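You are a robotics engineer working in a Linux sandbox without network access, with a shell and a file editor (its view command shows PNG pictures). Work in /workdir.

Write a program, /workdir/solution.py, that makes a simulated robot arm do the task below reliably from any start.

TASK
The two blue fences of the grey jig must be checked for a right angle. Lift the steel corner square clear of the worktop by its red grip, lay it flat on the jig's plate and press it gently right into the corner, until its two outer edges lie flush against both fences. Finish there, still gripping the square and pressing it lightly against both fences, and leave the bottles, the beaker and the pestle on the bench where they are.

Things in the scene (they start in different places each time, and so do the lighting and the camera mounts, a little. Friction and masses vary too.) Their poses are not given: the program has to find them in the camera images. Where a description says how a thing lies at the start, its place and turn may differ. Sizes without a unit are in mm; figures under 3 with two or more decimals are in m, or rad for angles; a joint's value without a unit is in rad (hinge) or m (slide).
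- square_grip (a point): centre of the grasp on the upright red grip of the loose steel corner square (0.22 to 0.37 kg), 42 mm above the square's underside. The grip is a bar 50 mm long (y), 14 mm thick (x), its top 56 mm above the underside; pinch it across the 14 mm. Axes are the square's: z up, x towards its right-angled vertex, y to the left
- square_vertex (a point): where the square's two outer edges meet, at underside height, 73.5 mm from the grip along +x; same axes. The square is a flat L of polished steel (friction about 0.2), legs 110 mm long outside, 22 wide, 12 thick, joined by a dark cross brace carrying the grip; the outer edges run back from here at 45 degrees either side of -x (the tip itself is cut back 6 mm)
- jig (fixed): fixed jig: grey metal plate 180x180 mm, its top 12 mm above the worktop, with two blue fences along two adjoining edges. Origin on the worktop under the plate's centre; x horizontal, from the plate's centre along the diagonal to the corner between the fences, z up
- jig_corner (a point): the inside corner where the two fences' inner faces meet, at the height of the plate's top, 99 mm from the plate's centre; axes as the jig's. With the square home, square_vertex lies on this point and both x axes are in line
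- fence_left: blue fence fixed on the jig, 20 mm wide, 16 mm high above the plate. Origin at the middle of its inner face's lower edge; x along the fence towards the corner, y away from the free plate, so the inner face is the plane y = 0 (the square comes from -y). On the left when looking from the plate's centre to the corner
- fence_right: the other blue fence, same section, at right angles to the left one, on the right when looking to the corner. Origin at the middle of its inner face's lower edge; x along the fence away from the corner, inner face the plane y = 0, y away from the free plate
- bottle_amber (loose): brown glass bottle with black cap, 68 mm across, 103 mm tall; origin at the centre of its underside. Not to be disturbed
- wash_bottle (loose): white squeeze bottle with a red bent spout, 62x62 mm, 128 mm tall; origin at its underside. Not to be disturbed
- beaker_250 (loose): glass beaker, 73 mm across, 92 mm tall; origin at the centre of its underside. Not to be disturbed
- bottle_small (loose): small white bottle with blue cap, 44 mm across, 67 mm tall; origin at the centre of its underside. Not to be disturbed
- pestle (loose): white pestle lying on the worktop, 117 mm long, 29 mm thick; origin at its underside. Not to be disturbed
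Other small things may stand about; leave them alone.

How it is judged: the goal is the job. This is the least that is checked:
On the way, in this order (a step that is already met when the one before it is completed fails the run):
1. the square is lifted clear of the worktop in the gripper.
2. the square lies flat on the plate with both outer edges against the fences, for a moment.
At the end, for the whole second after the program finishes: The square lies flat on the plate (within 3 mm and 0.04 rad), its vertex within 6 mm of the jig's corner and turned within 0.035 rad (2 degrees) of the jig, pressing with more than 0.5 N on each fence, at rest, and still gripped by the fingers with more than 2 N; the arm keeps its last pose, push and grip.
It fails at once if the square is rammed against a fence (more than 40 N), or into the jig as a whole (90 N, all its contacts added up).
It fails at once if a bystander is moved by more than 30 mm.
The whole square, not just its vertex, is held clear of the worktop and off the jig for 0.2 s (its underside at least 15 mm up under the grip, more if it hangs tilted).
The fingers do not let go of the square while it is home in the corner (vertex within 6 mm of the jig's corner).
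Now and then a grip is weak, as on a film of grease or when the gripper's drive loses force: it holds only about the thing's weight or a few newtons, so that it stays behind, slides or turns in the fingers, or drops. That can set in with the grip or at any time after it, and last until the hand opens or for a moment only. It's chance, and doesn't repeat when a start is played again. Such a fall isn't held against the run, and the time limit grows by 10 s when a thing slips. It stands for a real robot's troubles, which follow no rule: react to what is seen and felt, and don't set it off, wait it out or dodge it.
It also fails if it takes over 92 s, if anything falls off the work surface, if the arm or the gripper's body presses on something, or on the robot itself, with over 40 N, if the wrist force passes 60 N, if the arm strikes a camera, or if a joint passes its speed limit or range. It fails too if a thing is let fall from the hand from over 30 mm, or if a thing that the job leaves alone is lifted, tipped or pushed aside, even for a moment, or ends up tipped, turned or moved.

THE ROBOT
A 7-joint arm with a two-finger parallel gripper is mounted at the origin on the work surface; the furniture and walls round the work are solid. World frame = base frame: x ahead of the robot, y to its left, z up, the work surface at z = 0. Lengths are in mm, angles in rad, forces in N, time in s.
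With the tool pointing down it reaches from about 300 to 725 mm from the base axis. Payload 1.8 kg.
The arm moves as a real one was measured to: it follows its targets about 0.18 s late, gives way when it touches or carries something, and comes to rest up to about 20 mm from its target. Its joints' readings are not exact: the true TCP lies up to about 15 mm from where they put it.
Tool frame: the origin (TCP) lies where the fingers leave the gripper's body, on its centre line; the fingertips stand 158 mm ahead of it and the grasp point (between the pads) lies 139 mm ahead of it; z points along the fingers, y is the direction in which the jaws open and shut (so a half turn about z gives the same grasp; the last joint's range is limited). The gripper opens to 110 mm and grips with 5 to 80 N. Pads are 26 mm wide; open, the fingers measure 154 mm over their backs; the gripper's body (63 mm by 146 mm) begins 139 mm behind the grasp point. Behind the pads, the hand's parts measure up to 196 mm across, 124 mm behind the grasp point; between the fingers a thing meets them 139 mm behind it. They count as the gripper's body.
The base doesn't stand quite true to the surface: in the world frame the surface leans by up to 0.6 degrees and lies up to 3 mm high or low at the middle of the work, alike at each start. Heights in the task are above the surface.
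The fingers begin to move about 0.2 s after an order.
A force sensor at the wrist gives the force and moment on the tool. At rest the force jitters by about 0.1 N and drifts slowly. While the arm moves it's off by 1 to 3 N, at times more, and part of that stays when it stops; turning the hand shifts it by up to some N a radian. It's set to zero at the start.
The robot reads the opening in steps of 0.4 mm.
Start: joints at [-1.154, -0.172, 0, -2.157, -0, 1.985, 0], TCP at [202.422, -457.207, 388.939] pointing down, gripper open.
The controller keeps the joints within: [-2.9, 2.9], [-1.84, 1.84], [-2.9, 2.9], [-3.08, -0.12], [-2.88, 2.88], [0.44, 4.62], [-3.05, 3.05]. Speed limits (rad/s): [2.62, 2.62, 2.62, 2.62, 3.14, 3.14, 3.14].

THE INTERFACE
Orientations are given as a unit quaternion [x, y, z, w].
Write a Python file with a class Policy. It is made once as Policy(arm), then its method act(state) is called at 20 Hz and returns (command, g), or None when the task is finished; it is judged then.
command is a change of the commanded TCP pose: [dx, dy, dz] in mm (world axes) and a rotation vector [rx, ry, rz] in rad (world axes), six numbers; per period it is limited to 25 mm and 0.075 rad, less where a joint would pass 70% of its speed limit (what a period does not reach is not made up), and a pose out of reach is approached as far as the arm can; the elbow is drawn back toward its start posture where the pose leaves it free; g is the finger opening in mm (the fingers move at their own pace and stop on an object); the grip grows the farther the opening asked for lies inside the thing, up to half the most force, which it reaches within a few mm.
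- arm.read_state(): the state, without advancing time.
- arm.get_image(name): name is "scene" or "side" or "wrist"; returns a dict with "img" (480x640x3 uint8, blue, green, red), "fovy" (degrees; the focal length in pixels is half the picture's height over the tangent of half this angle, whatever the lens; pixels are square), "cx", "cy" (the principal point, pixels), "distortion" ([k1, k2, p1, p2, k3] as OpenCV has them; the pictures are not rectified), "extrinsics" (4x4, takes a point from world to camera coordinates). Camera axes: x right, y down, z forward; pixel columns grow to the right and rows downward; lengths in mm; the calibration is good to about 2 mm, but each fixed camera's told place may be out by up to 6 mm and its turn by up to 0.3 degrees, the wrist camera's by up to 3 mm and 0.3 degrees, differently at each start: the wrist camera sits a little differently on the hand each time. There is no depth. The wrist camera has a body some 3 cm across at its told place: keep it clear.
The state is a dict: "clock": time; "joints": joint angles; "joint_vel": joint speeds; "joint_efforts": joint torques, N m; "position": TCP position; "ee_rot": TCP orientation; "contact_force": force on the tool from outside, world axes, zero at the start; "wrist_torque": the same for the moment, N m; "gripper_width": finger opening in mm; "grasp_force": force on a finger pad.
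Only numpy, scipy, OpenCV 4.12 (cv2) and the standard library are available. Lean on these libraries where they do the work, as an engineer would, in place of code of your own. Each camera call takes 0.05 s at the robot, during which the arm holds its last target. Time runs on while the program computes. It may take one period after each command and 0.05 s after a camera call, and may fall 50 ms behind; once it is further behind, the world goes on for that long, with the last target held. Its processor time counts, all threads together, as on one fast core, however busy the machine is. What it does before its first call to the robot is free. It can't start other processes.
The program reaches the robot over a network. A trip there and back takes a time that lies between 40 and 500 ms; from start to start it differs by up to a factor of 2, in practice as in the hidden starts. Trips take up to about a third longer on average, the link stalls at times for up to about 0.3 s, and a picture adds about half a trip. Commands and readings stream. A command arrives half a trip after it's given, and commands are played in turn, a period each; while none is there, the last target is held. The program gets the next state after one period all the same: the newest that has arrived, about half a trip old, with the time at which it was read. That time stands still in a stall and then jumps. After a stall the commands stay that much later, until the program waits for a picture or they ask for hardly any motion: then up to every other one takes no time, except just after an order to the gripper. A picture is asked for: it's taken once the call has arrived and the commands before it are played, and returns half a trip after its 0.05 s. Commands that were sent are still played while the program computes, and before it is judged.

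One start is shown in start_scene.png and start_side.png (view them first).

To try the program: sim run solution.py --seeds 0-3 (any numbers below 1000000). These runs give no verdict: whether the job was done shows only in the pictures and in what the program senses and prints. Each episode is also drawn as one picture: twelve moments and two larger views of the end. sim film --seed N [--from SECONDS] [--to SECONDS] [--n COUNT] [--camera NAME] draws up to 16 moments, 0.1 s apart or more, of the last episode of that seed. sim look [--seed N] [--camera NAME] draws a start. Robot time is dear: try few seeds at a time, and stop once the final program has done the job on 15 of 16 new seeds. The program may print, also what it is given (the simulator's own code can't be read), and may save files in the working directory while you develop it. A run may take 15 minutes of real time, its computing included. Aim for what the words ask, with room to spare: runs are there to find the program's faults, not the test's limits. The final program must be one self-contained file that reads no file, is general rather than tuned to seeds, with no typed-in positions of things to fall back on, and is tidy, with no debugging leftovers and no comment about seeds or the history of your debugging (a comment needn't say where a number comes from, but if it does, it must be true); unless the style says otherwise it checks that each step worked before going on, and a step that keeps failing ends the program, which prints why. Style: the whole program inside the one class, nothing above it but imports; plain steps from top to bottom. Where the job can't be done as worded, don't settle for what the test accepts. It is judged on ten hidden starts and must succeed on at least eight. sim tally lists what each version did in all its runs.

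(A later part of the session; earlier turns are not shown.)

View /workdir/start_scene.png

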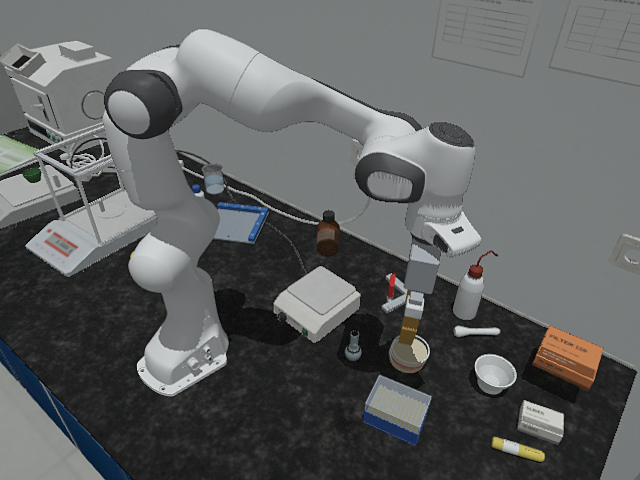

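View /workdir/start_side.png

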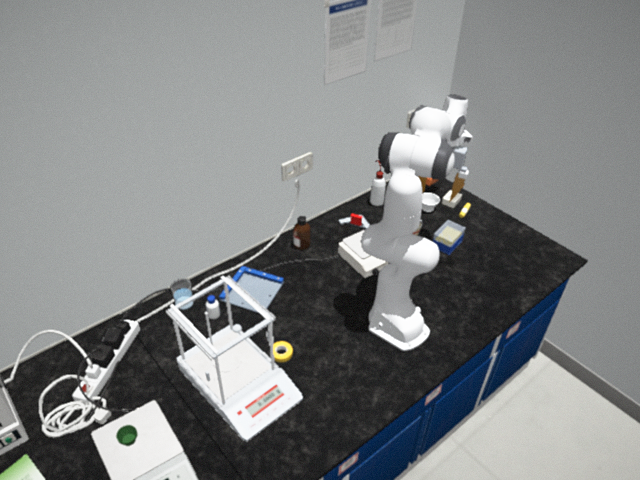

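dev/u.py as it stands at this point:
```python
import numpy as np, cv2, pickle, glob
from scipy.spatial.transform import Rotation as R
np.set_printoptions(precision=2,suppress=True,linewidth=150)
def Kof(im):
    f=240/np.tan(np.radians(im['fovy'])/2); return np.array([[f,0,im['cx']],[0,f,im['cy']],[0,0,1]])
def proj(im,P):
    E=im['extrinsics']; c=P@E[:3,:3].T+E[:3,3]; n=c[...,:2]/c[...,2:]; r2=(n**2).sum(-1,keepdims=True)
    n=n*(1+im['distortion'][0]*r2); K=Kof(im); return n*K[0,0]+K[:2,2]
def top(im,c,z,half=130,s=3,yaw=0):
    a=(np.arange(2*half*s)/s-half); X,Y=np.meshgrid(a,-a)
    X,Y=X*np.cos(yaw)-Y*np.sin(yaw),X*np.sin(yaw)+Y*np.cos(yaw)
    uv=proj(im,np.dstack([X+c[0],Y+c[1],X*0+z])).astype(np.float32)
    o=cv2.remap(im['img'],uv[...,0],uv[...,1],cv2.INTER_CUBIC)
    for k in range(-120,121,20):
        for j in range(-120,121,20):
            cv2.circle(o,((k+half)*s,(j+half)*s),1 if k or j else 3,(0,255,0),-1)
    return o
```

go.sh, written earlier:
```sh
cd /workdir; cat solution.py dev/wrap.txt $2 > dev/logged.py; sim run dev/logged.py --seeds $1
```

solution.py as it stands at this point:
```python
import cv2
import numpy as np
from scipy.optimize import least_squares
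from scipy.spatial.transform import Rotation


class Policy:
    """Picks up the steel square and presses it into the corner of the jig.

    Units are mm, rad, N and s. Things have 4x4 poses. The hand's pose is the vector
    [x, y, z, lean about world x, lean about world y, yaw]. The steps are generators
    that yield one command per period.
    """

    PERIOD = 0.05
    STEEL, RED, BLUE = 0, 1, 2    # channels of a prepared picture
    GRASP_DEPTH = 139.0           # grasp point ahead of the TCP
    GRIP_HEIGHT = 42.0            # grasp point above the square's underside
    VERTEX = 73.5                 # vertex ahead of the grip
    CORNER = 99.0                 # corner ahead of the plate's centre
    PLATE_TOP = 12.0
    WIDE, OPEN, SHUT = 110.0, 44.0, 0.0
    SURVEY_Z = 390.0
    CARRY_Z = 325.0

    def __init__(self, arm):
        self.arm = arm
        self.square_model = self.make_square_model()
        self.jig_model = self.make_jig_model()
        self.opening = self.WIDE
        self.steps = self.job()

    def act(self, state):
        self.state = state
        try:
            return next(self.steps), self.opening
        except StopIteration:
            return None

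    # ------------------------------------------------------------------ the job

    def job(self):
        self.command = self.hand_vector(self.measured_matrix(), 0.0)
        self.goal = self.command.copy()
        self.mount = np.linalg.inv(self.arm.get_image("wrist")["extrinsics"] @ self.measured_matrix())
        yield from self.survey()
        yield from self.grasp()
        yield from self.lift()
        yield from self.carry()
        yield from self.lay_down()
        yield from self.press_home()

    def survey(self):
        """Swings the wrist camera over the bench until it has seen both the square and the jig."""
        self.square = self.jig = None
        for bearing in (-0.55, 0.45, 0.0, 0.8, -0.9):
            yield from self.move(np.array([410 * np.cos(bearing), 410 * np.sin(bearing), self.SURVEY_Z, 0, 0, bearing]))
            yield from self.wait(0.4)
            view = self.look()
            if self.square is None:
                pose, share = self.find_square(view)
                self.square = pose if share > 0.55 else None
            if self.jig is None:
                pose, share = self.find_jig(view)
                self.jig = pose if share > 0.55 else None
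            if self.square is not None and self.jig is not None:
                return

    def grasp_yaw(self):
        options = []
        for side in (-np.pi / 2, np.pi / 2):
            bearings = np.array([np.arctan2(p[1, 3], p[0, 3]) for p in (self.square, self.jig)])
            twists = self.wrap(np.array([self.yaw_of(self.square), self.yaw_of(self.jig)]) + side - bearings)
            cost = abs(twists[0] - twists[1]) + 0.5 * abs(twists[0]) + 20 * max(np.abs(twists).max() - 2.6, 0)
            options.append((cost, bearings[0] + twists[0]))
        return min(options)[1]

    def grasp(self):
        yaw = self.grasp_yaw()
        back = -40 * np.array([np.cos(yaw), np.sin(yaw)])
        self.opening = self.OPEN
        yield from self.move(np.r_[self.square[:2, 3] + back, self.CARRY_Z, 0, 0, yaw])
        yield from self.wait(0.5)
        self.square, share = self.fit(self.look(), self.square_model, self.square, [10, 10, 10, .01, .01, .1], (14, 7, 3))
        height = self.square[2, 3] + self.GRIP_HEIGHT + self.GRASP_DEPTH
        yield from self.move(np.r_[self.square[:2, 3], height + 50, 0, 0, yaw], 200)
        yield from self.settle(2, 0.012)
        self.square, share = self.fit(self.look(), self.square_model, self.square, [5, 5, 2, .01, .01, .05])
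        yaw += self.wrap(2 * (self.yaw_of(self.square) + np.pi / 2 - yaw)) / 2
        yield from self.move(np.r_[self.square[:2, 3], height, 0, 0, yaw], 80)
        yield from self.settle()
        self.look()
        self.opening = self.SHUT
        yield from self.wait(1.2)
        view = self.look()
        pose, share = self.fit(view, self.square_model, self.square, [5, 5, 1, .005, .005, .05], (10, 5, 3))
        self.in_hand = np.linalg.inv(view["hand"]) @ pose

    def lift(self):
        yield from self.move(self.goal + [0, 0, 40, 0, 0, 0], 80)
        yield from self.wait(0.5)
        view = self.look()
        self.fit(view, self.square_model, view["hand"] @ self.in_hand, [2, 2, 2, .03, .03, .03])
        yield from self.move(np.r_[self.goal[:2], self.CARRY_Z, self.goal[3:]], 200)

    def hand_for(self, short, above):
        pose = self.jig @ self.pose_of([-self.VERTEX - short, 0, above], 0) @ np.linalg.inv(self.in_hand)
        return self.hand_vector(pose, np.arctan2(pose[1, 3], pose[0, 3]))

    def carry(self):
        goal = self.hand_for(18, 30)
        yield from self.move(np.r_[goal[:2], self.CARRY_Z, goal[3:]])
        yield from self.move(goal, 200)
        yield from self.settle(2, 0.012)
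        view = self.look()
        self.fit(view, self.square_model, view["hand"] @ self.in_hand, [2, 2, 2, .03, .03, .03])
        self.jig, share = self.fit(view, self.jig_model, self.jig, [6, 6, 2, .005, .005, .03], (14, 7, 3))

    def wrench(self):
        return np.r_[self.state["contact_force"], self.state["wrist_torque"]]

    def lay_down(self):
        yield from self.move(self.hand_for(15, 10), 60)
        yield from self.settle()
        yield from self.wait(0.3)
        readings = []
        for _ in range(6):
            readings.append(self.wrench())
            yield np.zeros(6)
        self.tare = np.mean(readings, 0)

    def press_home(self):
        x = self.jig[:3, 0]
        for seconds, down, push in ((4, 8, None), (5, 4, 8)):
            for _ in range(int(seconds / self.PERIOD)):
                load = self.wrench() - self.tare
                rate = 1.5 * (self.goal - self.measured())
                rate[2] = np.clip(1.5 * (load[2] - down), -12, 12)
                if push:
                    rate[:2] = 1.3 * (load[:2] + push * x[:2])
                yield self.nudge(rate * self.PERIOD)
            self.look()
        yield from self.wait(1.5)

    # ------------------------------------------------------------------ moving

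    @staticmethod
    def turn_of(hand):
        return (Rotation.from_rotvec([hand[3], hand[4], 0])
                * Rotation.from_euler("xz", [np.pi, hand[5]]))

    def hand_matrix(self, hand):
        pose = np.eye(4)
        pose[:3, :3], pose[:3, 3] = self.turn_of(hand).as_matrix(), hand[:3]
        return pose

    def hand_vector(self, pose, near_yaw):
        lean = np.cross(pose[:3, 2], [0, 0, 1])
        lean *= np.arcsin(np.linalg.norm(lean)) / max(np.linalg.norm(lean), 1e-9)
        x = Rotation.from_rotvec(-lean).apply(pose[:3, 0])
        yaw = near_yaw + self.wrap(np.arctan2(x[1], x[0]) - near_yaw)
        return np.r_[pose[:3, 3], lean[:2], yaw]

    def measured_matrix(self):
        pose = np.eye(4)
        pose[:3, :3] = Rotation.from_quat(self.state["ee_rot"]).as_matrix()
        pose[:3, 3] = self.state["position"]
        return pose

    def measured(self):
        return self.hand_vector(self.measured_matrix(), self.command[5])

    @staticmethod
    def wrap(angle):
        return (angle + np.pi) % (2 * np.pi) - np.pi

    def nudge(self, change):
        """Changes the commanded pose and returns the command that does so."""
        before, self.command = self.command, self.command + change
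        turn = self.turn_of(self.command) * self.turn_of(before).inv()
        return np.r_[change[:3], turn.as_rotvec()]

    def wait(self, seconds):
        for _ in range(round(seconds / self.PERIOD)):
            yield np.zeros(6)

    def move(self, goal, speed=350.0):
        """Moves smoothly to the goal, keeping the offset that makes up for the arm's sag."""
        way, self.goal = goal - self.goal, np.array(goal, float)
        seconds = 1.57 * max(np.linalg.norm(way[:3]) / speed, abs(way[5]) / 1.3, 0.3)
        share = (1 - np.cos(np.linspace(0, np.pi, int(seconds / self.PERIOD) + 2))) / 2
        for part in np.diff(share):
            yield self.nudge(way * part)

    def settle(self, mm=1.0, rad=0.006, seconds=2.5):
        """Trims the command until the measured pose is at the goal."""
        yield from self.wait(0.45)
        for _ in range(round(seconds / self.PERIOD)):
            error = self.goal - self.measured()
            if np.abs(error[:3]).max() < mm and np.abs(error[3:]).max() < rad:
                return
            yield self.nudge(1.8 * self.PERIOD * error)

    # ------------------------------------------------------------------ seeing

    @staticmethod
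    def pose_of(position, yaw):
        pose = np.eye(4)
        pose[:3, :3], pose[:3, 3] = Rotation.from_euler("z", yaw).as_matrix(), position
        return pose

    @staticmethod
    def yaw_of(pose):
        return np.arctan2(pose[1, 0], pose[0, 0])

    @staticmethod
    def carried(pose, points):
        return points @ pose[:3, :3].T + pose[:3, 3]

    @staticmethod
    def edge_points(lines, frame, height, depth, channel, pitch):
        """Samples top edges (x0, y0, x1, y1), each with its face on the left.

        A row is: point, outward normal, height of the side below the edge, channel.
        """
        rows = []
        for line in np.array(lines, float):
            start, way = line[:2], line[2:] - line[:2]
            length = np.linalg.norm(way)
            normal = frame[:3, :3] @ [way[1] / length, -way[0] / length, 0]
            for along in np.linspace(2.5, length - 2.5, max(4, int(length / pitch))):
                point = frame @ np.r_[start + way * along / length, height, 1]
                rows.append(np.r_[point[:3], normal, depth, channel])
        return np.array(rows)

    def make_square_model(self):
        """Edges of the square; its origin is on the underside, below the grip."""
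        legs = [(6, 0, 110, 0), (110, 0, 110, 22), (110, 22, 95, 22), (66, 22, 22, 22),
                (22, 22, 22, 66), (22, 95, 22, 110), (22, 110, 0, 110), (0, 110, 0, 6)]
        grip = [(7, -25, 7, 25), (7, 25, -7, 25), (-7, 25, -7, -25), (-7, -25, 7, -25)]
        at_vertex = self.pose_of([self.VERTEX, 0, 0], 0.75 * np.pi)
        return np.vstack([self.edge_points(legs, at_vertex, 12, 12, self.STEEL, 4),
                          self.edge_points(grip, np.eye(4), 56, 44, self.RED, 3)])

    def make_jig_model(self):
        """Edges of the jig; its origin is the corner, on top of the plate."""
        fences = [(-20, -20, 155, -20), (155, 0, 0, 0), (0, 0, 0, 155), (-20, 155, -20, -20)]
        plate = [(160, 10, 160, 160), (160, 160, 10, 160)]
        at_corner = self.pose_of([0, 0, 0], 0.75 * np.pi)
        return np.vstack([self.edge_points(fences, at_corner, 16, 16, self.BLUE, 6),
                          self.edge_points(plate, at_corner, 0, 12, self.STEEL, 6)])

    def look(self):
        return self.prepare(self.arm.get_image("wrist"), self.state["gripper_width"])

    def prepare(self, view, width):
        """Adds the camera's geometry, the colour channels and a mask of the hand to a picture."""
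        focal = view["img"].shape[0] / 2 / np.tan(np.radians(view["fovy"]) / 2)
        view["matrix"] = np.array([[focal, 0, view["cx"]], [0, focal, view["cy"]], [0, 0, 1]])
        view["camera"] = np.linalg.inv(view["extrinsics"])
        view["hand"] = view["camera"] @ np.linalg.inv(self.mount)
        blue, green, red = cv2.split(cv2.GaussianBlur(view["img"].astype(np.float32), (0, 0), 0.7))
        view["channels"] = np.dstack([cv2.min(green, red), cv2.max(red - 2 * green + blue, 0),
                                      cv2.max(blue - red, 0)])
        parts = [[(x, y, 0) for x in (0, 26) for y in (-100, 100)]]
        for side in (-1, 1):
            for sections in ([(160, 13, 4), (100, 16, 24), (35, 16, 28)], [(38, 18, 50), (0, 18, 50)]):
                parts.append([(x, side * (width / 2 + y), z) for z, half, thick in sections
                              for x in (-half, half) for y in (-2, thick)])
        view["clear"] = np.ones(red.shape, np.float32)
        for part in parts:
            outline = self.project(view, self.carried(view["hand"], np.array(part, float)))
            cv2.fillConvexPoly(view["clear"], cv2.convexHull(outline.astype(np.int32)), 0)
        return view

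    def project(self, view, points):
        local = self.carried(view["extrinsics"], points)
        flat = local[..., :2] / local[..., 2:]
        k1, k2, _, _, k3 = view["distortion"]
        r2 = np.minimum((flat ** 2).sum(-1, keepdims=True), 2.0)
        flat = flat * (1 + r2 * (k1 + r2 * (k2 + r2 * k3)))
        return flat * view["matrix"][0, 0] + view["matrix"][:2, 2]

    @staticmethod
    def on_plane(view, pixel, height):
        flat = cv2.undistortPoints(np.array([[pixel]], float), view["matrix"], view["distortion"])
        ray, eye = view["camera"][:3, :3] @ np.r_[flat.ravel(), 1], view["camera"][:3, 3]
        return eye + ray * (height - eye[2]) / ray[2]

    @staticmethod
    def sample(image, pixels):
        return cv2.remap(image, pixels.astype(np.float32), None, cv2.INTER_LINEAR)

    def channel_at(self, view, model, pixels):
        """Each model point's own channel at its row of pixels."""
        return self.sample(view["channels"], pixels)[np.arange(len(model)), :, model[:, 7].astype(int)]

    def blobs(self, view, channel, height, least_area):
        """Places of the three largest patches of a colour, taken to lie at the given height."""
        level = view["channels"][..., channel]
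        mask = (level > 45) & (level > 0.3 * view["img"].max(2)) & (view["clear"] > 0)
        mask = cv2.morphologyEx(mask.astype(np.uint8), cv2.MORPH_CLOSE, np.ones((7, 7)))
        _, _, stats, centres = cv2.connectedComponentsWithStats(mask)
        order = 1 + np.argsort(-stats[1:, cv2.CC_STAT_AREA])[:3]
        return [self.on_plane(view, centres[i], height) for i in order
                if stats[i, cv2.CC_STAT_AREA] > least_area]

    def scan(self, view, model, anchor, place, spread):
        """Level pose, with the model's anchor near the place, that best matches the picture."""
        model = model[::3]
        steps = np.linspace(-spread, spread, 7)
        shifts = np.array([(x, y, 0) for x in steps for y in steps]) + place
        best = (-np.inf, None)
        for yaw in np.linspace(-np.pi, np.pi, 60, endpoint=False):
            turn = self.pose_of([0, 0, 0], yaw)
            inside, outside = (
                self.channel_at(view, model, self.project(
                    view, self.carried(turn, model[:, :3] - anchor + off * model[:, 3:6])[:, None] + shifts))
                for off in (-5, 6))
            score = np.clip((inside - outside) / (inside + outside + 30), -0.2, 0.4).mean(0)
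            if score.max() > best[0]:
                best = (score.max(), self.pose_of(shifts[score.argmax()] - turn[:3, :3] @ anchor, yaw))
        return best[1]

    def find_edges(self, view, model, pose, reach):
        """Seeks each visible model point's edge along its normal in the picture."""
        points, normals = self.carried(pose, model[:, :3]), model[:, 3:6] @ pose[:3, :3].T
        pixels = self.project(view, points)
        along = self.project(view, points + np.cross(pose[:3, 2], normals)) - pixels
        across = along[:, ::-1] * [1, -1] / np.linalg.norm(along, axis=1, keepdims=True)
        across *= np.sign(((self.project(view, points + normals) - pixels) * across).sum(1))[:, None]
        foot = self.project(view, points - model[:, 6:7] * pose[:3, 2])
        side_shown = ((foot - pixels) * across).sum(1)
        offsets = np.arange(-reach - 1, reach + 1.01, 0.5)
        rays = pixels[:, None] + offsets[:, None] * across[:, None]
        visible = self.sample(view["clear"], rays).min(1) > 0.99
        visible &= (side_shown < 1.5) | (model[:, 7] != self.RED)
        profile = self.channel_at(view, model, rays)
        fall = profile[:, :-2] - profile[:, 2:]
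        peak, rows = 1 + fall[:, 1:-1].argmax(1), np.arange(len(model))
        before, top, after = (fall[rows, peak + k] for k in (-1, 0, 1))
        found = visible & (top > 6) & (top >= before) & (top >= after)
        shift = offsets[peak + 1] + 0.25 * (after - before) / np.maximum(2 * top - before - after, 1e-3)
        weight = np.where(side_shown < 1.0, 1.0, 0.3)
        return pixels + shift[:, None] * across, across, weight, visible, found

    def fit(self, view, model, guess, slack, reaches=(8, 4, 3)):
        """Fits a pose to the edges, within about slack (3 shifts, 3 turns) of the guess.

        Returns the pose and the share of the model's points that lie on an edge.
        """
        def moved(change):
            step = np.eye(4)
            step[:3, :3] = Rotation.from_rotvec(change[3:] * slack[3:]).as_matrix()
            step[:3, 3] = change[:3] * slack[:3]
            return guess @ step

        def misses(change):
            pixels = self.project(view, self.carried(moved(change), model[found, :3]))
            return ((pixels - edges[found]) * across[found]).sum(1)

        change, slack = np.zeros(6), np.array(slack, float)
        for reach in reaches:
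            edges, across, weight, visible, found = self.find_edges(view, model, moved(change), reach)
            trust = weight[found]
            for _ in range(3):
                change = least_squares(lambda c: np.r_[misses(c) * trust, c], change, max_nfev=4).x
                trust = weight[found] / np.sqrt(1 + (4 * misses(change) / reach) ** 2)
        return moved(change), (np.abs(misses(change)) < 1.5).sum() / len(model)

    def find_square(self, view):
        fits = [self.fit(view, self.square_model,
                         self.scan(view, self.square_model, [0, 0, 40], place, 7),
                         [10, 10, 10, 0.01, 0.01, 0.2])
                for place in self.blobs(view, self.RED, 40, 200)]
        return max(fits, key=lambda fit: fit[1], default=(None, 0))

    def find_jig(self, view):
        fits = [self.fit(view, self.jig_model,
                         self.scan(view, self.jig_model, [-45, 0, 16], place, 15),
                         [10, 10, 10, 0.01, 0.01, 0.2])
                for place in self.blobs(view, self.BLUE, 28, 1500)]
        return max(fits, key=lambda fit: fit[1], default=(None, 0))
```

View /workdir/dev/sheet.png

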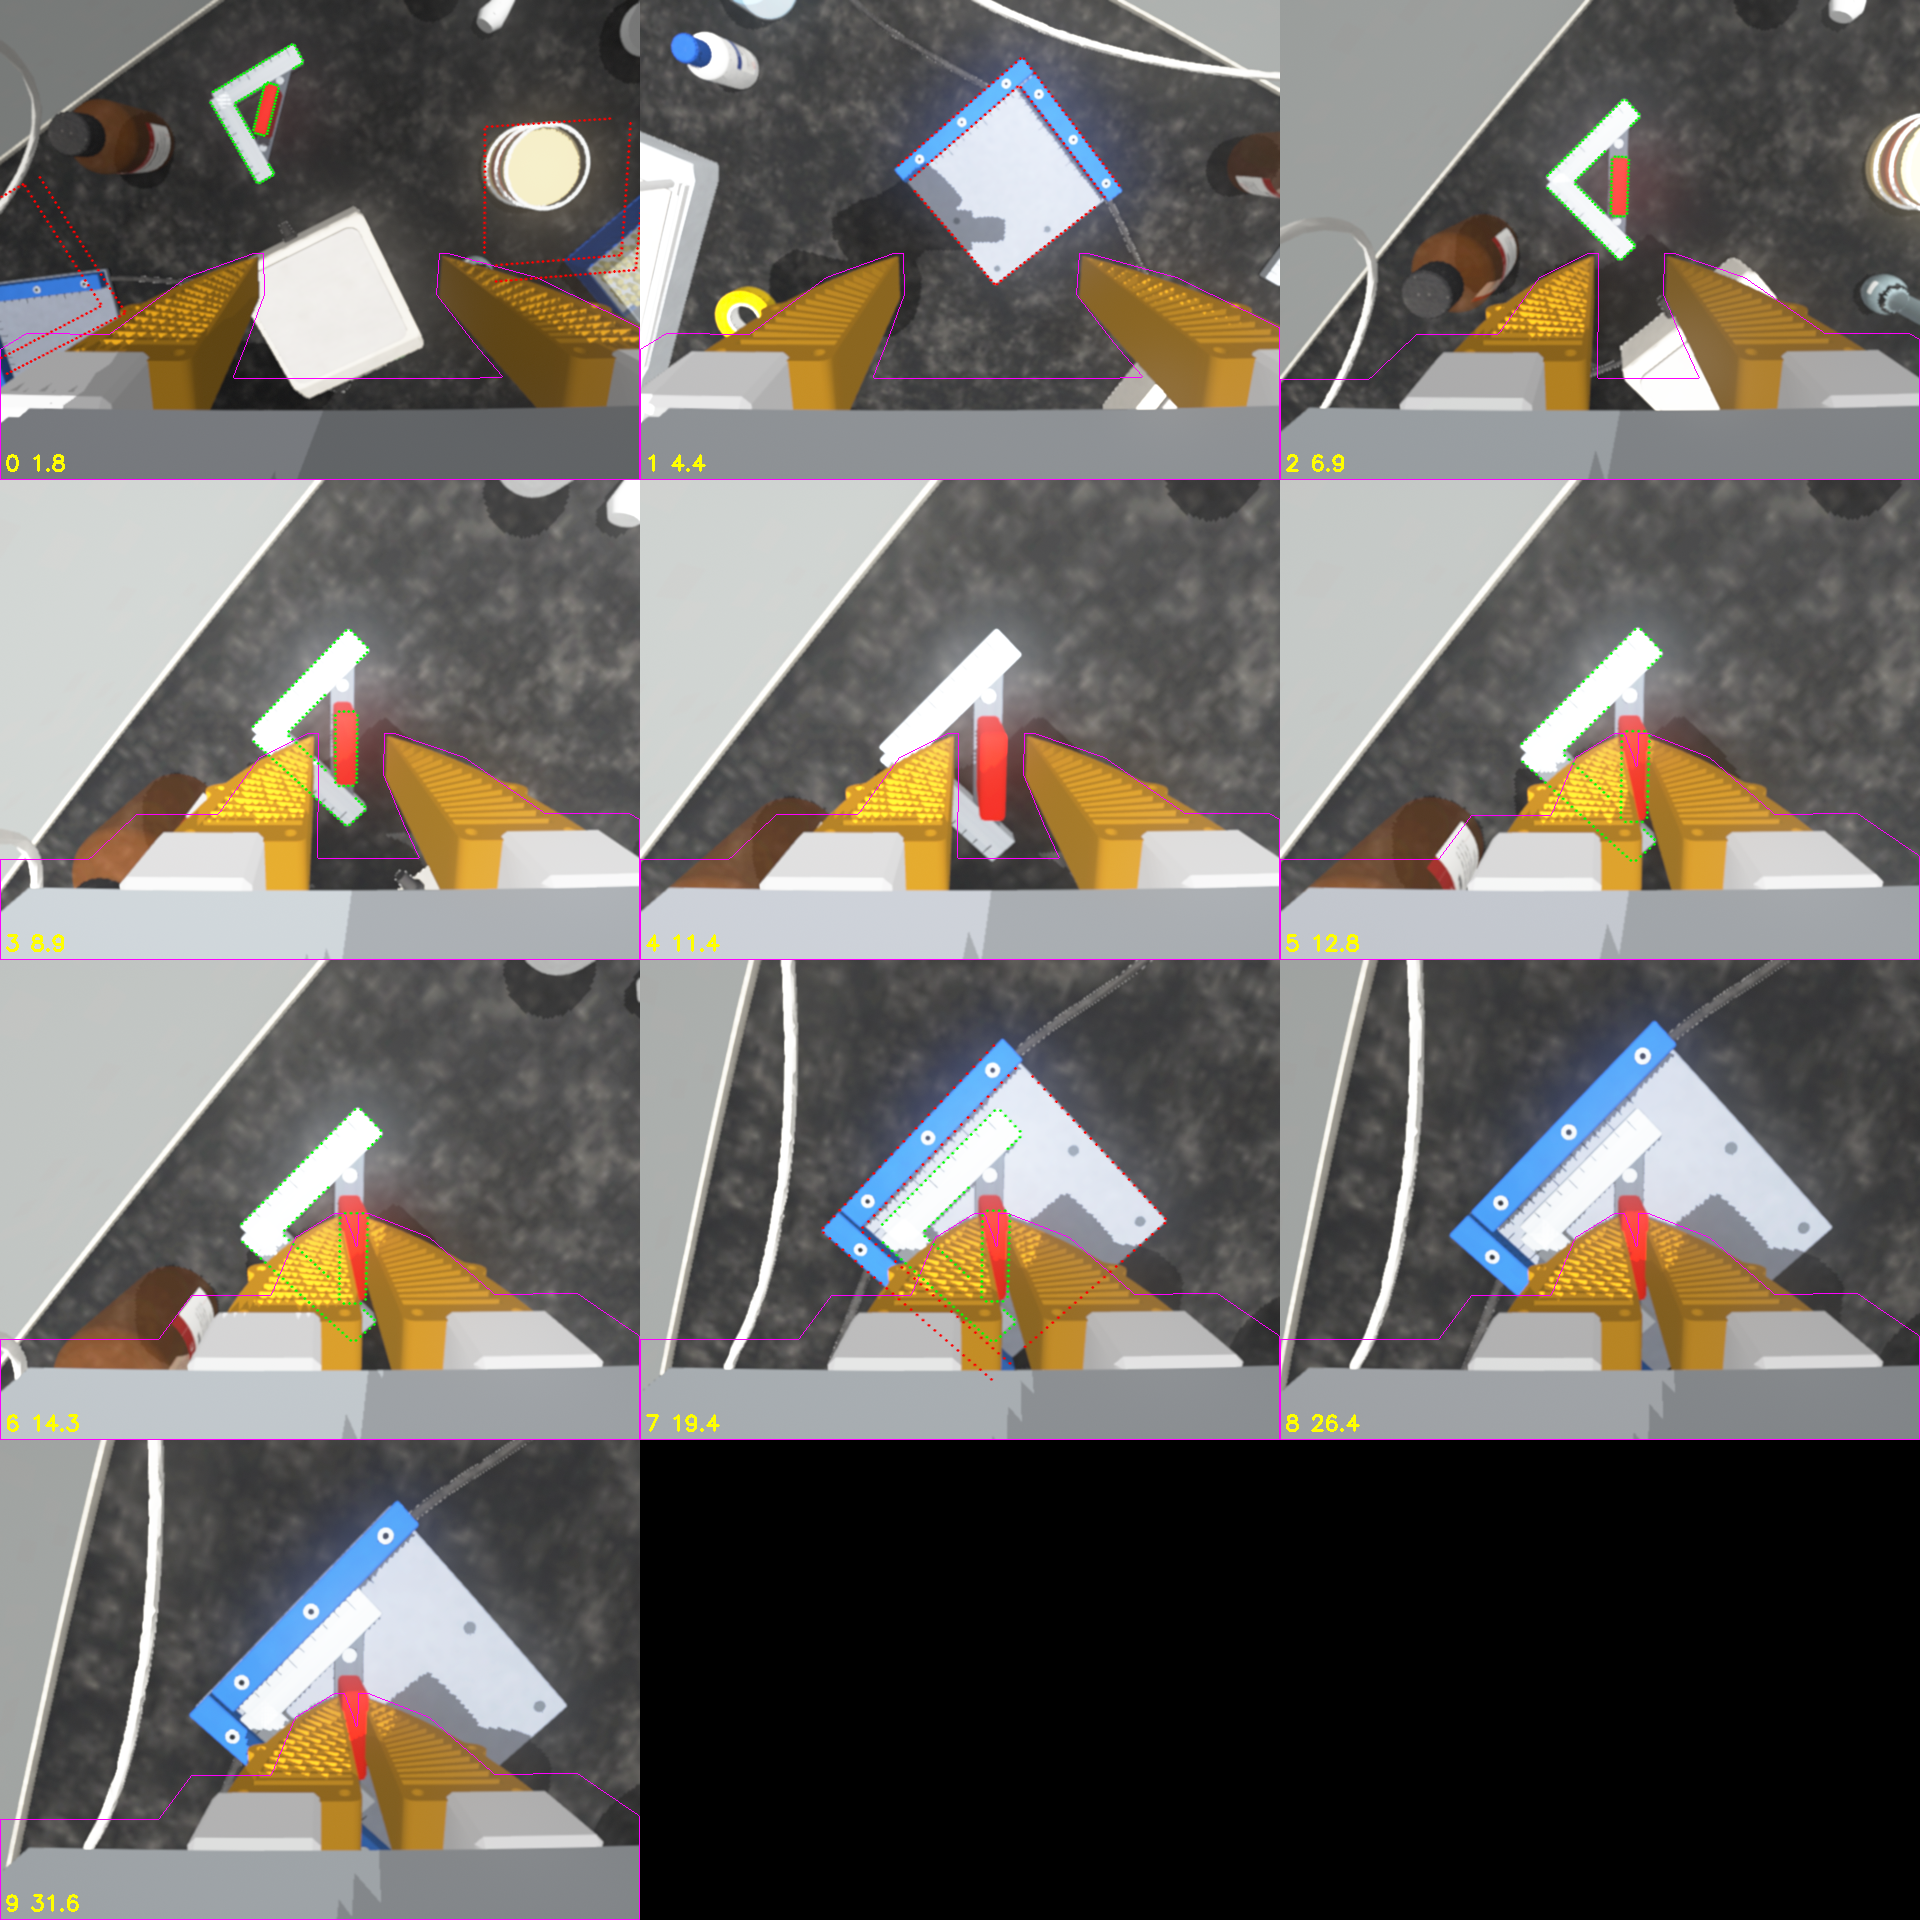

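```bash
cd /workdir; cat > dev/fk.py <<'E'
from u import *
d=pickle.load(open(sorted(glob.glob('dev/logs/*'))[-1],'rb'))
def fk(q):
    T=np.eye(4)
    for a,dd,al,th in zip([0,0,0,.0825,-.0825,0,.088,0],[.333,0,.316,0,.384,0,0,.107],np.array([0,-1,1,1,-1,1,1,0])*np.pi/2,list(q)+[0]):
        c,s,ca,sa=np.cos(th),np.sin(th),np.cos(al),np.sin(al)
        T=T@np.array([[c,-s,0,a],[s*ca,c*ca,-sa,-dd*sa],[s*sa,c*sa,ca,dd*ca],[0,0,0,1]])
    return T
for l in d['log'][::100]:
    st=l['st'];T=fk(st['joints']); print(st['joints'],T[:3,:3].T@(st['position']-T[:3,3]*1000))
E
python3 dev/fk.py
```

```text
[-1.15 -0.16  0.   -2.16  0.    1.99 -0.  ] [ 0.  -0.  83.5]
[-0.06 -0.43  0.11 -2.46  0.06  2.03  0.08] [ 0.  -0.  83.5]
[-0.39  0.24 -0.03 -2.21  0.    2.45  0.42] [-0.  -0.  83.5]
[-0.21 -0.21  0.23 -2.39  0.07  2.17  1.02] [-0.  -0.  83.5]
[ 0.29 -0.01  0.1  -2.52  0.    2.52  1.61] [-0.  -0.  83.5]
[ 0.36  0.    0.03 -2.53  0.    2.54  1.6 ] [-0.  -0.  83.5]
[ 0.37  0.05  0.02 -2.46  0.    2.5   1.6 ] [-0.  -0.  83.5]
```

```bash
cd /workdir; cat > dev/head.txt <<'E'
import cv2
import numpy as np
from scipy.optimize import least_squares
from scipy.spatial.transform import Rotation


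class Policy:
    """Picks up the steel square and presses it into the corner of the jig.

    Units are mm, rad, N and s. Things have 4x4 poses. The hand's pose is the vector
    [x, y, z, lean about world x, lean about world y, yaw]. The steps are generators
    that yield one command per period and raise Fault when their check fails.
    """

    class Fault(Exception):
        """A step did not work."""

    PERIOD = 0.05
    ATTEMPTS = 4
    STEEL, RED, BLUE = 0, 1, 2              # channels of a prepared picture
    GRASP_REACH = 139.0 + 42.0              # from the TCP to the held square's underside
    VERTEX = 73.5                           # from the grip to the vertex
    WIDE, OPEN, SHUT = 110.0, 38.0, 0.0     # finger openings
    SURVEY_Z, CARRY_Z = 390.0, 335.0        # TCP heights
    SHORT = 15.0                            # the square is laid down this far from home
    PRESS_DOWN, PRESS_IN = 5.5, 6.5         # forces on the plate and into the corner

    def __init__(self, arm):
        self.arm = arm
        self.square_model = self.make_square_model()
        self.jig_model = self.make_jig_model()
        self.opening = self.WIDE
        self.holding = False
        self.square = self.jig = None
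        self.steps = self.job()

    def act(self, state):
        self.state = state
        try:
            return next(self.steps), self.opening
        except StopIteration:
            return None
        except self.Fault as fault:
            print(f"Stopped: {fault}.")
            return None

    # ------------------------------------------------------------------ the job

    def job(self):
        self.command = self.hand_vector(self.measured_matrix(), 0.0)
        self.goal = self.command.copy()
        self.mount = np.linalg.inv(self.arm.get_image("wrist")["extrinsics"] @ self.measured_matrix())
        yield from self.survey()
        for attempt in range(1, self.ATTEMPTS + 1):
            try:
                yield from self.reach_for_grip()
                yield from self.close_fingers()
                yield from self.lift()
                yield from self.carry()
                yield from self.lay_down()
                yield from self.press_home()
                self.check_home()
                return
            except self.Fault as fault:
                print(f"Attempt {attempt} failed at {self.state['clock']:.1f} s: {fault}.")
            if attempt < self.ATTEMPTS:
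                yield from self.let_go()
                yield from self.find_square_again()
        raise self.Fault(f"the square is not home after {self.ATTEMPTS} attempts")

    def survey(self, place=None):
        """Swings the wrist camera over the bench until it has seen the square and the jig."""
        self.opening = self.WIDE
        for radius, bearing in ((410, -0.55), (410, 0.45), (410, 0.0), (330, -0.7), (330, 0.7)):
            x, y = radius * np.cos(bearing), radius * np.sin(bearing)
            yield from self.move([x, y, self.SURVEY_Z, 0, 0, bearing])
            yield from self.wait(0.5)
            view = self.look()
            if self.square is None:
                self.square = self.find_square(view)
            if self.jig is None:
                self.jig = self.find_jig(view)
            if self.square is not None and self.jig is not None:
                return
        raise self.Fault("the jig is not to be seen" if self.jig is None
                         else "the square is not to be seen lying grip upwards")

    def reach_for_grip(self):
        """Brings the open fingers down astride the grip, looking twice on the way."""
        side = self.choose_side()
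        self.opening = self.OPEN
        above = self.hand_on_square(side, 0)
        above[:2] -= 40 * np.array([np.cos(above[5]), np.sin(above[5])])    # fingers out of the view
        above[2:5] = self.CARRY_Z, 0, 0
        yield from self.move(above)
        yield from self.wait(0.5)
        self.square, share = self.fit_square(self.look(), self.square, (14, 7, 3))
        if share < 0.45:
            raise self.Fault("the square is not where it was seen")
        yield from self.move(self.hand_on_square(side, 52), 200)
        yield from self.settle(2.5, 0.015)
        self.square, _ = self.fit(self.look(), self.square_model, self.square, [5, 5, 1, .003, .003, .05])
        yield from self.move(self.hand_on_square(side, 0), 80)
        yield from self.settle(1.2, 0.007)
        if np.abs(self.goal - self.measured())[:3].max() > 5:
            raise self.Fault("the fingers do not get down to the grip")

    def close_fingers(self):
        """Pinches the grip and notes how the square sits in the hand."""
        self.opening = self.SHUT
        for _ in range(round(2.0 / self.PERIOD)):
            yield from self.wait(self.PERIOD)
            if self.state["grasp_force"] > 30:
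                break
        yield from self.wait(0.25)
        self.holding = True
        self.check_grip()
        view = self.look()
        self.square, share = self.fit(view, self.square_model, self.square,
                                      [5, 5, 0.5, .003, .003, .05], (12, 6, 3))
        self.in_hand = np.linalg.inv(view["hand"]) @ self.square
        if share < 0.15 or np.hypot(*self.in_hand[:2, 3]) > 9:
            raise self.Fault("the grip is not centred between the pads")

    def lift(self):
        """Lifts the square clear and checks that it has come along."""
        yield from self.move(self.goal + [0, 0, 48, 0, 0, 0], 80)
        yield from self.wait(0.5)
        self.check_grip()
        self.check_in_hand(self.look())

    def carry(self):
        """Takes the square over the bystanders to above the plate, and sights the jig from there."""
        over = self.hand_on_jig(self.SHORT, 40)
        if np.linalg.norm((over - self.goal)[:2]) > 60:
            yield from self.move(np.r_[self.goal[:2], self.CARRY_Z, self.goal[3:]], 250)
            yield from self.move(np.r_[over[:2], self.CARRY_Z, over[3:]], 300)
        yield from self.move(over, 200)
        yield from self.settle(3, 0.015)
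        self.check_grip()
        view = self.look()
        self.check_in_hand(view)
        jig, share = self.fit(view, self.jig_model, self.jig, [6, 6, 2, .004, .004, .03], (16, 8, 3))
        if share < 0.3:
            raise self.Fault("the jig is not where it was seen")
        self.jig = jig

    def lay_down(self):
        """Lowers the square until the plate bears it, a little short of the fences."""
        yield from self.move(self.hand_on_jig(self.SHORT, 10), 60)
        yield from self.settle(2, 0.006)
        yield from self.wait(0.3)
        self.tare = yield from self.mean_wrench()
        for _ in range(round(5 / self.PERIOD)):
            self.check_grip()
            load, rate = self.wrench() - self.tare, self.trim()
            if load[2] > 0.8 * self.PRESS_DOWN:
                break
            rate[2] = 2.0 * (load[2] - self.PRESS_DOWN)
            yield self.nudge(rate * self.PERIOD)
        else:
            raise self.Fault("the plate is not felt under the square")
        if abs(self.measured()[2] - self.hand_on_jig(self.SHORT, 0)[2]) > 9:
            raise self.Fault("the square touches down at the wrong height")

    def press_home(self):
        """Slides the square into the corner under force control, keeping the hand upright.

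        The yaw gives way to the fences' moment, which lays both edges flush.
        """
        wanted = np.r_[-self.PRESS_IN * self.jig[:2, 0], self.PRESS_DOWN]
        load, steady = self.wrench() - self.tare, 0.0
        for _ in range(round(12 / self.PERIOD)):
            self.check_grip()
            load += 0.5 * (self.wrench() - self.tare - load)
            excess, rate = load[:3] - wanted, self.trim()
            lean = np.abs(self.goal - self.measured())[3:5].max()
            rate[:3] = np.array([1.9, 1.9, 1.3]) * excess
            if -load[:2] @ self.jig[:2, 0] > 0.45 * self.PRESS_IN:
                rate[5] = 0.06 * load[5]
            seated = np.abs(excess).max() < 1.0 and abs(load[5]) < 0.1 and lean < 0.008
            steady = steady + self.PERIOD if seated else 0.0
            if steady > 0.5:
                break
            yield self.nudge(rate * self.PERIOD)
        yield from self.wait(0.6)
        self.load = (yield from self.mean_wrench()) - self.tare

    def check_home(self):
        """Checks by feel and by sight that the square is pressed into the corner."""
        view = self.look()
        self.check_in_hand(view)
        jig, _ = self.fit(view, self.jig_model, self.jig, [3, 3, 1, .003, .003, .02])
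        square = np.linalg.inv(jig) @ view["hand"] @ self.in_hand
        gap, turn = np.hypot(*self.carried(square, np.array([self.VERTEX, 0, 0]))[:2]), self.yaw_of(square)
        along, across = -self.load[:3] @ jig[:3, :2]
        left, right = (along + across) / np.sqrt(2), (along - across) / np.sqrt(2)
        report = (f"vertex {gap:.1f} mm from the corner, turned {np.degrees(turn):.1f} deg, "
                  f"{left:.1f} N and {right:.1f} N on the fences, {self.load[2]:.1f} N on the plate")
        self.state = self.arm.read_state()
        self.check_grip()
        if gap > 4.5 or abs(turn) > 0.028 or min(left, right, self.load[2]) < 2.5:
            raise self.Fault(f"the square is not seated ({report})")
        print(f"The square is home: {report}.")

    # ------------------------------------------------------------------ checks and recovery

    def check_grip(self):
        if not 8 < self.state["gripper_width"] < 18:
            raise self.Fault("the fingers are not shut on the grip")
        if self.state["grasp_force"] < 15:
            raise self.Fault("the grip is weak")

    def check_in_hand(self, view):
        """Compares the square's place in the picture with the one it had when it was gripped."""
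        held = view["hand"] @ self.in_hand
        seen, share = self.fit(view, self.square_model, held, [3, 3, 6, .05, .02, .02], (10, 5, 3))
        points = self.square_model[:, :3]
        shift = np.linalg.norm(self.carried(seen, points) - self.carried(held, points), axis=1).max()
        if shift > 6:
            raise self.Fault("the square has slipped in the fingers")

    def let_go(self):
        """Sets the square down away from the corner, if it is still in the hand, and opens."""
        holding, self.holding = self.holding, False
        yield from self.wait(0.4)
        self.goal = self.measured()
        if holding and self.state["gripper_width"] > 8:
            to_home = self.goal - self.hand_on_jig(0, 0)
            if np.linalg.norm(to_home[:2]) < 12 and to_home[2] < 9:
                yield from self.move(np.r_[self.hand_on_jig(self.SHORT + 5, 0)[:2], self.goal[2:]], 40)
                yield from self.settle(2.5, 0.03)
            else:
                yield from self.lower_to_touch()
        self.opening = self.OPEN + 10
        yield from self.wait(0.8)

    def lower_to_touch(self):
        """Goes down until the square is borne, at most to the height of a grasp on the worktop."""
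        start = self.wrench()[2]
        while self.wrench()[2] - start < 4 and self.measured()[2] > self.GRASP_REACH - 3:
            speed = np.clip(self.measured()[2] - self.GRASP_REACH - 10, 20, 60)
            yield self.nudge(np.array([0, 0, -speed * self.PERIOD, 0, 0, 0]))
            if self.command[2] < self.GRASP_REACH - 30:
                break
        self.goal = self.measured()

    def find_square_again(self):
        """Rises and looks for the square below the hand, then over the whole bench."""
        yield from self.move(np.r_[self.goal[:2], self.SURVEY_Z, 0, 0, self.goal[5]], 250)
        self.opening = self.WIDE
        back = 50 * np.array([np.cos(self.goal[5]), np.sin(self.goal[5]), 0, 0, 0, 0])
        yield from self.move(self.goal - back)
        yield from self.wait(0.5)
        self.square = self.find_square(self.look())
        if self.square is None:
            yield from self.survey()

    # ------------------------------------------------------------------ hand poses

    def choose_side(self):
        """Of the two grasps, a half turn apart, the one that twists the last joint least."""
        things = (self.square, self.jig)
        facing = np.array([self.yaw_of(pose) - np.arctan2(pose[1, 3], pose[0, 3]) for pose in things])

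        def cost(side):
            pick, place = self.wrap(facing + side)
            return abs(pick - place) + 0.5 * abs(pick) + 20 * max(abs(pick) - 2.6, abs(place) - 2.6, 0)

        return min((-np.pi / 2, np.pi / 2), key=cost)

    def hand_on_square(self, side, above):
        pose = self.square @ self.pose_of([0, 0, self.GRASP_REACH + above], side) @ np.diag([1, -1, -1, 1])
        return self.hand_vector(pose, np.arctan2(pose[1, 3], pose[0, 3]))

    def hand_on_jig(self, short, above):
        pose = self.jig @ self.pose_of([-self.VERTEX - short, 0, above], 0) @ np.linalg.inv(self.in_hand)
        return self.hand_vector(pose, np.arctan2(pose[1, 3], pose[0, 3]))

E
cat > dev/edit.py <<'E'
s=open('/workdir/solution.py').read()
s=open('/workdir/dev/head.txt').read()+s[s.index("    # ------------------------------------------------------------------ moving"):]
a=s.index("    def nudge"); b=s.index("    # ------------------------------------------------------------------ seeing")
s=s[:a]+'''    def wrench(self):
        return np.r_[self.state["contact_force"], self.state["wrist_torque"]]

    def mean_wrench(self):
        readings = []
        for _ in range(6):
            yield from self.wait(self.PERIOD)
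            readings.append(self.wrench())
        return np.mean(readings, axis=0)

    def nudge(self, change):
        """Changes the commanded pose and returns the command that does so."""
        if self.holding and self.state["gripper_width"] < 6:
            raise self.Fault("the square has dropped out of the fingers")
        before, self.command = self.command, self.command + change
        turn = self.turn_of(self.command) * self.turn_of(before).inv()
        return np.r_[change[:3], turn.as_rotvec()]

    def wait(self, seconds):
        for _ in range(round(seconds / self.PERIOD)):
            yield self.nudge(np.zeros(6))

    def move(self, goal, speed=350.0):
        """Moves smoothly to the goal, keeping the offset that makes up for the arm's sag."""
        way, start = np.array(goal, float) - self.goal, self.wrench()
        seconds = 1.57 * max(np.linalg.norm(way[:3]) / speed, abs(way[5]) / 1.3, 0.3)
        share = (1 - np.cos(np.linspace(0, np.pi, int(seconds / self.PERIOD) + 2))) / 2
        for part in np.diff(share):
            bump = self.wrench() - start
            if np.hypot(*bump[:2]) > 22 or (way[2] < 0 and bump[2] > 12):
                raise self.Fault("the hand has run into something")
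            yield self.nudge(way * part)
            self.goal = self.goal + way * part

    def trim(self):
        """Rate of command that works off the arm's error."""
        return 1.8 * (self.goal - self.measured())

    def settle(self, mm, rad):
        """Trims the command until the measured pose is at the goal, for a few seconds at most."""
        yield from self.wait(0.45)
        for _ in range(round(2.5 / self.PERIOD)):
            error = np.abs(self.goal - self.measured())
            if error[:3].max() < mm and error[3:].max() < rad:
                return
            yield self.nudge(self.trim() * self.PERIOD)

'''+s[b:]
s=s[:s.index("    def find_square(self")]+'''    def fit_square(self, view, guess, reaches=(8, 4, 3)):
        """Fits the square, taking it to lie level unless it is plainly tilted."""
        pose, share = self.fit(view, self.square_model, guess, [10, 10, 25, .15, .15, .2], reaches)
        if pose[2, 2] < np.cos(0.07):
            return pose, share
        level = self.pose_of(pose[:3, 3], self.yaw_of(pose))
        return self.fit(view, self.square_model, level, [10, 10, 10, .008, .008, .2], (4, 3))

    def find_square(self, view):
        """The square's pose, on the worktop or on top of something, or None."""
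        best = (None, 0.55)
        for height in (0, 30, 60):
            for place in self.blobs(view, self.RED, height + 40, 200):
                guess = self.scan(view, self.square_model, [0, 0, 40], place, 9)
                best = max(best, self.fit_square(view, guess), key=lambda fit: fit[1])
            if best[1] > 0.75:
                break
        return best[0]

    def find_jig(self, view):
        """The jig's pose, or None."""
        best = (None, 0.6)
        for place in self.blobs(view, self.BLUE, 28, 1500):
            guess = self.scan(view, self.jig_model, [-45, 0, 16], place, 15)
            best = max(best, self.fit(view, self.jig_model, guess, [10, 10, 10, .01, .01, .2]),
                       key=lambda fit: fit[1])
        return best[0]
'''
s=s.replace("top > 6","top > 4").replace("def survey(self, place=None)","def survey(self)")
s=s.replace("[(160, 13, 4), (100, 16, 24), (35, 16, 28)], [(38, 18, 50), (0, 18, 50)]","[(160, 13, 4), (100, 16, 24), (85, 16, 36), (35, 16, 32)], [(38, 18, 50), (0, 18, 50)]")
open('/workdir/solution.py','w').write(s)
E
python3 dev/edit.py
python3 - <<'E'
s=open('/workdir/dev/wrap.txt').read()
s=s.replace("        print('  %.1f v%d'","        if q > 0.2 or s.holding: print('  %.1f v%d'")
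s+='''    def check_home(s):
        Rj = s.pose_of([0, 0, 0], s.yaw_of(s.jig))[:3, :3]
        print('  load', s.load[:3] @ Rj, s.load[3:] @ Rj, 'lean err', np.degrees((s.measured() - s.goal)[3:] @ Rj), 'dz', s.measured()[2] - s.hand_on_jig(0, 0)[2])
        Base.check_home(s)
'''
open('/workdir/dev/wrap.txt','w').write(s)
E
bash dev/go.sh 2-5
```

```text
seed 2: ran (35.23 s, 0.09 s of it while the program computed)
  peaks (forces smoothed over 0.04 s; joint_speed as a share of its limit): {'wrist_N': 6.97, 'joint_speed': 0.57}
  printed:
      2.1 v0 sq [ 488.75 -207.63    1.08   -1.15   -1.63  101.48] 0.85 hand [ 103.36  -81.96  388.46    0.24   -1.5  -133.81]
      2.1 v0 sq [ 488.57 -207.35    0.93   -0.67   -0.4   101.54] 0.84 hand [ 103.05  -82.11  388.61   -0.02   -0.2  -133.88]
      4.7 v1 jig [499.44 228.63   6.86  -0.02  -0.07 -19.21] 1.00 hand [146.44  15.33 379.56  -0.64  -0.55  44.72]
      7.6 v2 sq [ 492.02 -207.06    4.44   -1.2    -0.39  101.66] 1.00 hand [ 50.21   6.84 327.48  -1.38  -0.72 -90.63]
      7.6 v2 sq [ 492.05 -206.89    3.4    -0.63   -0.18  101.7 ] 0.88 hand [ 50.28   6.68 328.52  -0.78  -0.63 -90.68]
      9.8 v3 sq [ 492.94 -204.02    2.62   -0.8    -0.2   101.82] 0.60 hand [  2.29  -3.15 233.06  -0.11  -0.1  -89.69]
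      13.4 v4 sq [ 493.38 -203.56    2.59   -0.83   -0.21  101.54] 0.39 hand [  0.14   1.31 179.8   -0.26   0.2  -89.99]
      15.2 v5 sq [ 498.09 -203.81   40.39   -1.5    -3.49  101.53] 0.39 hand [  0.42   1.3  179.47  -1.11  -1.73 -90.07]
      21.3 v6 sq [420.26 258.71  48.06   0.18   0.03 -18.2 ] 0.30 hand [  0.94   1.62 181.76  -1.14   0.05 -91.51]
      21.3 v6 jig [497.83 239.57   7.61  -0.11  -0.16 -18.84] 0.62 hand [ -7.14 -77.11 223.66  -0.86  -0.15 -90.87]
      load [-6.04  0.25  6.04] [ 0.08  1.72 -0.03] lean err [-0.26  0.28 -0.  ] dz 5.927249420108637
      33.5 v7 sq [427.8  263.44  10.36   1.11   0.05 -18.92] 0.37 hand [ -0.86   1.26 182.74  -0.57   1.54 -89.92]
      33.5 v7 jig [497.32 239.98   7.8   -0.18  -0.22 -18.8 ] 0.63 hand [ -1.12 -72.11 185.51   0.1    0.41 -90.04]
    The square is home: vertex 1.2 mm from the corner, turned -0.1 deg, 4.1 N and 4.4 N on the fences, 6.0 N on the plate.
    /workdir/dev/logs/1799217175039.pkl
seed 3: ran (33.36 s, 0.08 s of it while the program computed)
  peaks (forces smoothed over 0.04 s; joint_speed as a share of its limit): {'wrist_N': 6.96, 'joint_speed': 0.25}
  printed:
      1.9 v0 sq [ 422.53 -381.29    3.82   -2.11   -0.58   23.66] 0.81 hand [140.31 100.21 387.11  -1.14  -1.12 -56.  ]
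      1.9 v0 sq [ 422.47 -380.44    5.52   -0.42    0.11   23.54] 0.78 hand [139.82  99.53 385.4   -0.07   0.37 -55.88]
      4.5 v1 jig [464.2  223.32   9.31  -0.4   -0.17   3.25] 0.94 hand [112.39   4.26 377.08  -0.96  -0.5   22.1 ]
      7.6 v2 sq [ 421.85 -380.      3.7    -0.57   -0.09   23.71] 0.85 hand [ 42.55  -5.2  328.95   0.75  -0.32 -88.84]
      7.6 v2 sq [ 421.84 -379.89    3.47   -0.25   -0.01   23.7 ] 0.85 hand [ 42.45  -5.23 329.18   0.81  -0.   -88.83]
      9.6 v3 sq [ 422.49 -378.35    2.89   -0.29    0.01   23.78] 0.61 hand [ -0.25  -4.09 231.99   0.6    0.18 -90.35]
      13.0 v4 sq [ 422.23 -377.5     2.99   -0.3     0.01   23.71] 0.38 hand [ -0.86   0.75 179.44  -0.21  -0.06 -89.98]
      14.8 v5 sq [ 425.54 -378.48   40.34   -1.93   -0.9    23.43] 0.38 hand [ -0.9    0.69 178.99  -0.77  -1.   -89.72]
      21.1 v6 sq [379.37 220.44  47.14   0.56  -0.93   2.9 ] 0.36 hand [ -1.38   0.95 181.53   0.16   0.78 -89.9 ]
      21.1 v6 jig [461.61 229.72  10.26  -0.48  -0.4    3.82] 0.61 hand [ -6.53 -81.14 219.52  -0.42  -0.23 -90.82]
      load [-6.1   0.26  6.32] [ 0.25  1.81 -0.01] lean err [-0.18  0.27 -0.31] dz 2.888921242418661
      31.8 v7 sq [387.87 225.37  11.5    0.3   -0.47   3.64] 0.38 hand [ -1.99   0.45 180.61   0.19   0.9  -90.11]
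      31.8 v7 jig [461.07 230.37  10.05  -0.51  -0.5    3.81] 0.63 hand [ -2.49 -72.91 182.44   0.17   0.09 -90.28]
    The square is home: vertex 1.7 mm from the corner, turned -0.3 deg, 4.1 N and 4.4 N on the fences, 6.3 N on the plate.
    /workdir/dev/logs/1799217173259.pkl
seed 4: ran (33.69 s, 0.27 s of it while the program computed)
  peaks (forces smoothed over 0.04 s; joint_speed as a share of its limit): {'wrist_N': 6.89, 'joint_speed': 0.36}
  printed:
      2.0 v0 sq [ 476.7  -362.97    1.41   -2.79   -1.12   40.47] 0.75 hand [176.2   55.91 389.57  -1.42  -1.94 -72.8 ]
      2.0 v0 sq [ 476.76 -362.14    1.2    -0.3    -0.01   40.65] 0.73 hand [175.81  55.18 389.78   0.1    0.33 -72.97]
      2.0 v0 sq [ 476.56 -362.8     2.1    -2.74   -0.96   40.45] 0.75 hand [176.    55.85 388.87  -1.46  -1.78 -72.78]
      2.0 v0 sq [ 476.77 -362.14    1.16   -0.3    -0.01   40.68] 0.73 hand [175.82  55.17 389.81   0.1    0.32 -73.  ]
      2.0 v0 sq [ 476.48 -362.79    2.46   -3.05   -1.07   40.41] 0.75 hand [175.93  55.88 388.52  -1.67  -2.04 -72.74]
      2.0 v0 sq [ 476.78 -362.17    1.08   -0.31   -0.01   40.65] 0.74 hand [175.84  55.19 389.9    0.08   0.32 -72.97]
      2.0 v0 jig [498.48  83.53   6.54  -0.19   0.07 -19.03] 0.45 hand [ -44.04 -333.02  380.2     0.15    0.45  -13.29]
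      4.8 v1 jig [508.56  90.66   9.13  -0.24  -0.39 -19.66] 0.94 hand [ 93.87 144.51 376.34  -0.99  -0.71  45.73]
      8.0 v2 sq [ 475.93 -362.18    0.24   -1.08    0.16   40.57] 0.99 hand [ 41.42  -3.3  332.22  -0.09  -0.36 -88.62]
      8.0 v2 sq [ 475.99 -361.99   -0.57   -0.5     0.19   40.55] 0.99 hand [ 41.32  -3.49 333.03   0.28   0.09 -88.6 ]
      10.1 v3 sq [ 476.45 -360.     -1.33   -0.55    0.26   40.69] 0.64 hand [  0.68  -4.41 233.     0.5    0.12 -90.  ]
      15.0 v4 sq [ 476.39 -359.16   -1.23   -0.54    0.25   40.72] 0.37 hand [ -2.09   0.95 180.93  -0.27   0.1  -89.94]
      16.7 v5 sq [ 478.98 -360.5    40.67   -0.95   -0.66   40.91] 0.36 hand [ -2.06   1.05 180.98  -0.21   0.29 -90.01]
      22.2 v6 sq [423.26 120.1   47.02   0.66  -1.31 -19.55] 0.35 hand [ -2.63   1.   183.33   0.33   1.46 -89.98]
      22.2 v6 jig [504.67  95.14   7.75  -0.35  -0.55 -19.09] 0.63 hand [ -6.6  -83.61 223.58  -0.04   0.26 -90.44]
      load [-6.04  0.41  5.97] [ 0.35  1.75 -0.04] lean err [-0.28  0.26 -0.24] dz 1.357864492280413
      32.1 v7 sq [435.22 120.04   6.36   0.5   -1.25 -19.13] 0.37 hand [ -2.96   0.45 182.86   0.36   1.42 -90.14]
      32.1 v7 jig [504.2   96.02   7.55  -0.4   -0.61 -19.05] 0.62 hand [ -3.06 -72.6  182.5    0.06   0.35 -90.23]
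    The square is home: vertex 1.0 mm from the corner, turned -0.3 deg, 3.9 N and 4.5 N on the fences, 6.0 N on the plate.
    /workdir/dev/logs/1799217174347.pkl
seed 5: ran (13.31 s, 0.23 s of it while the program computed)
  peaks (forces smoothed over 0.04 s; joint_speed as a share of its limit): {'wrist_N': 2.24, 'joint_speed': 0.33}
  printed:
      2.2 v0 sq [ 495.86 -404.96    4.64   -2.04    0.95  -38.23] 0.30 hand [214.91  80.94 386.84  -1.9    0.21   5.91]
      2.2 v0 sq [ 495.24 -402.86    8.55   -0.29    0.17  -37.16] 0.27 hand [213.29  79.52 382.91  -0.01   0.48   4.84]
      2.2 v0 sq [ 493.39 -395.51   20.79   -3.81   -3.49  -35.14] 0.23 hand [207.91  74.37 370.59  -1.03  -4.49   2.85]
      2.2 v0 sq [ 494.51 -396.15   20.7    -8.39   -9.16  -35.29] 0.30 hand [209.2   74.31 370.69  -1.86 -11.74   3.04]
      5.1 v1 jig [527.58 160.77  10.09  -0.19  -0.59 -10.44] 1.00 hand [142.89  87.91 375.27  -0.95  -0.97  35.78]
    Stopped: the square is not to be seen lying grip upwards.
    /workdir/dev/logs/1799217162267.pkl
seed 2 drawn, picture: /workdir/pics/film_7_2.png
seed 3 drawn, picture: /workdir/pics/film_7_3.png
seed 4 drawn, picture: /workdir/pics/film_7_4.png
seed 5 drawn, picture: /workdir/pics/film_7_5.png
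4 run
```

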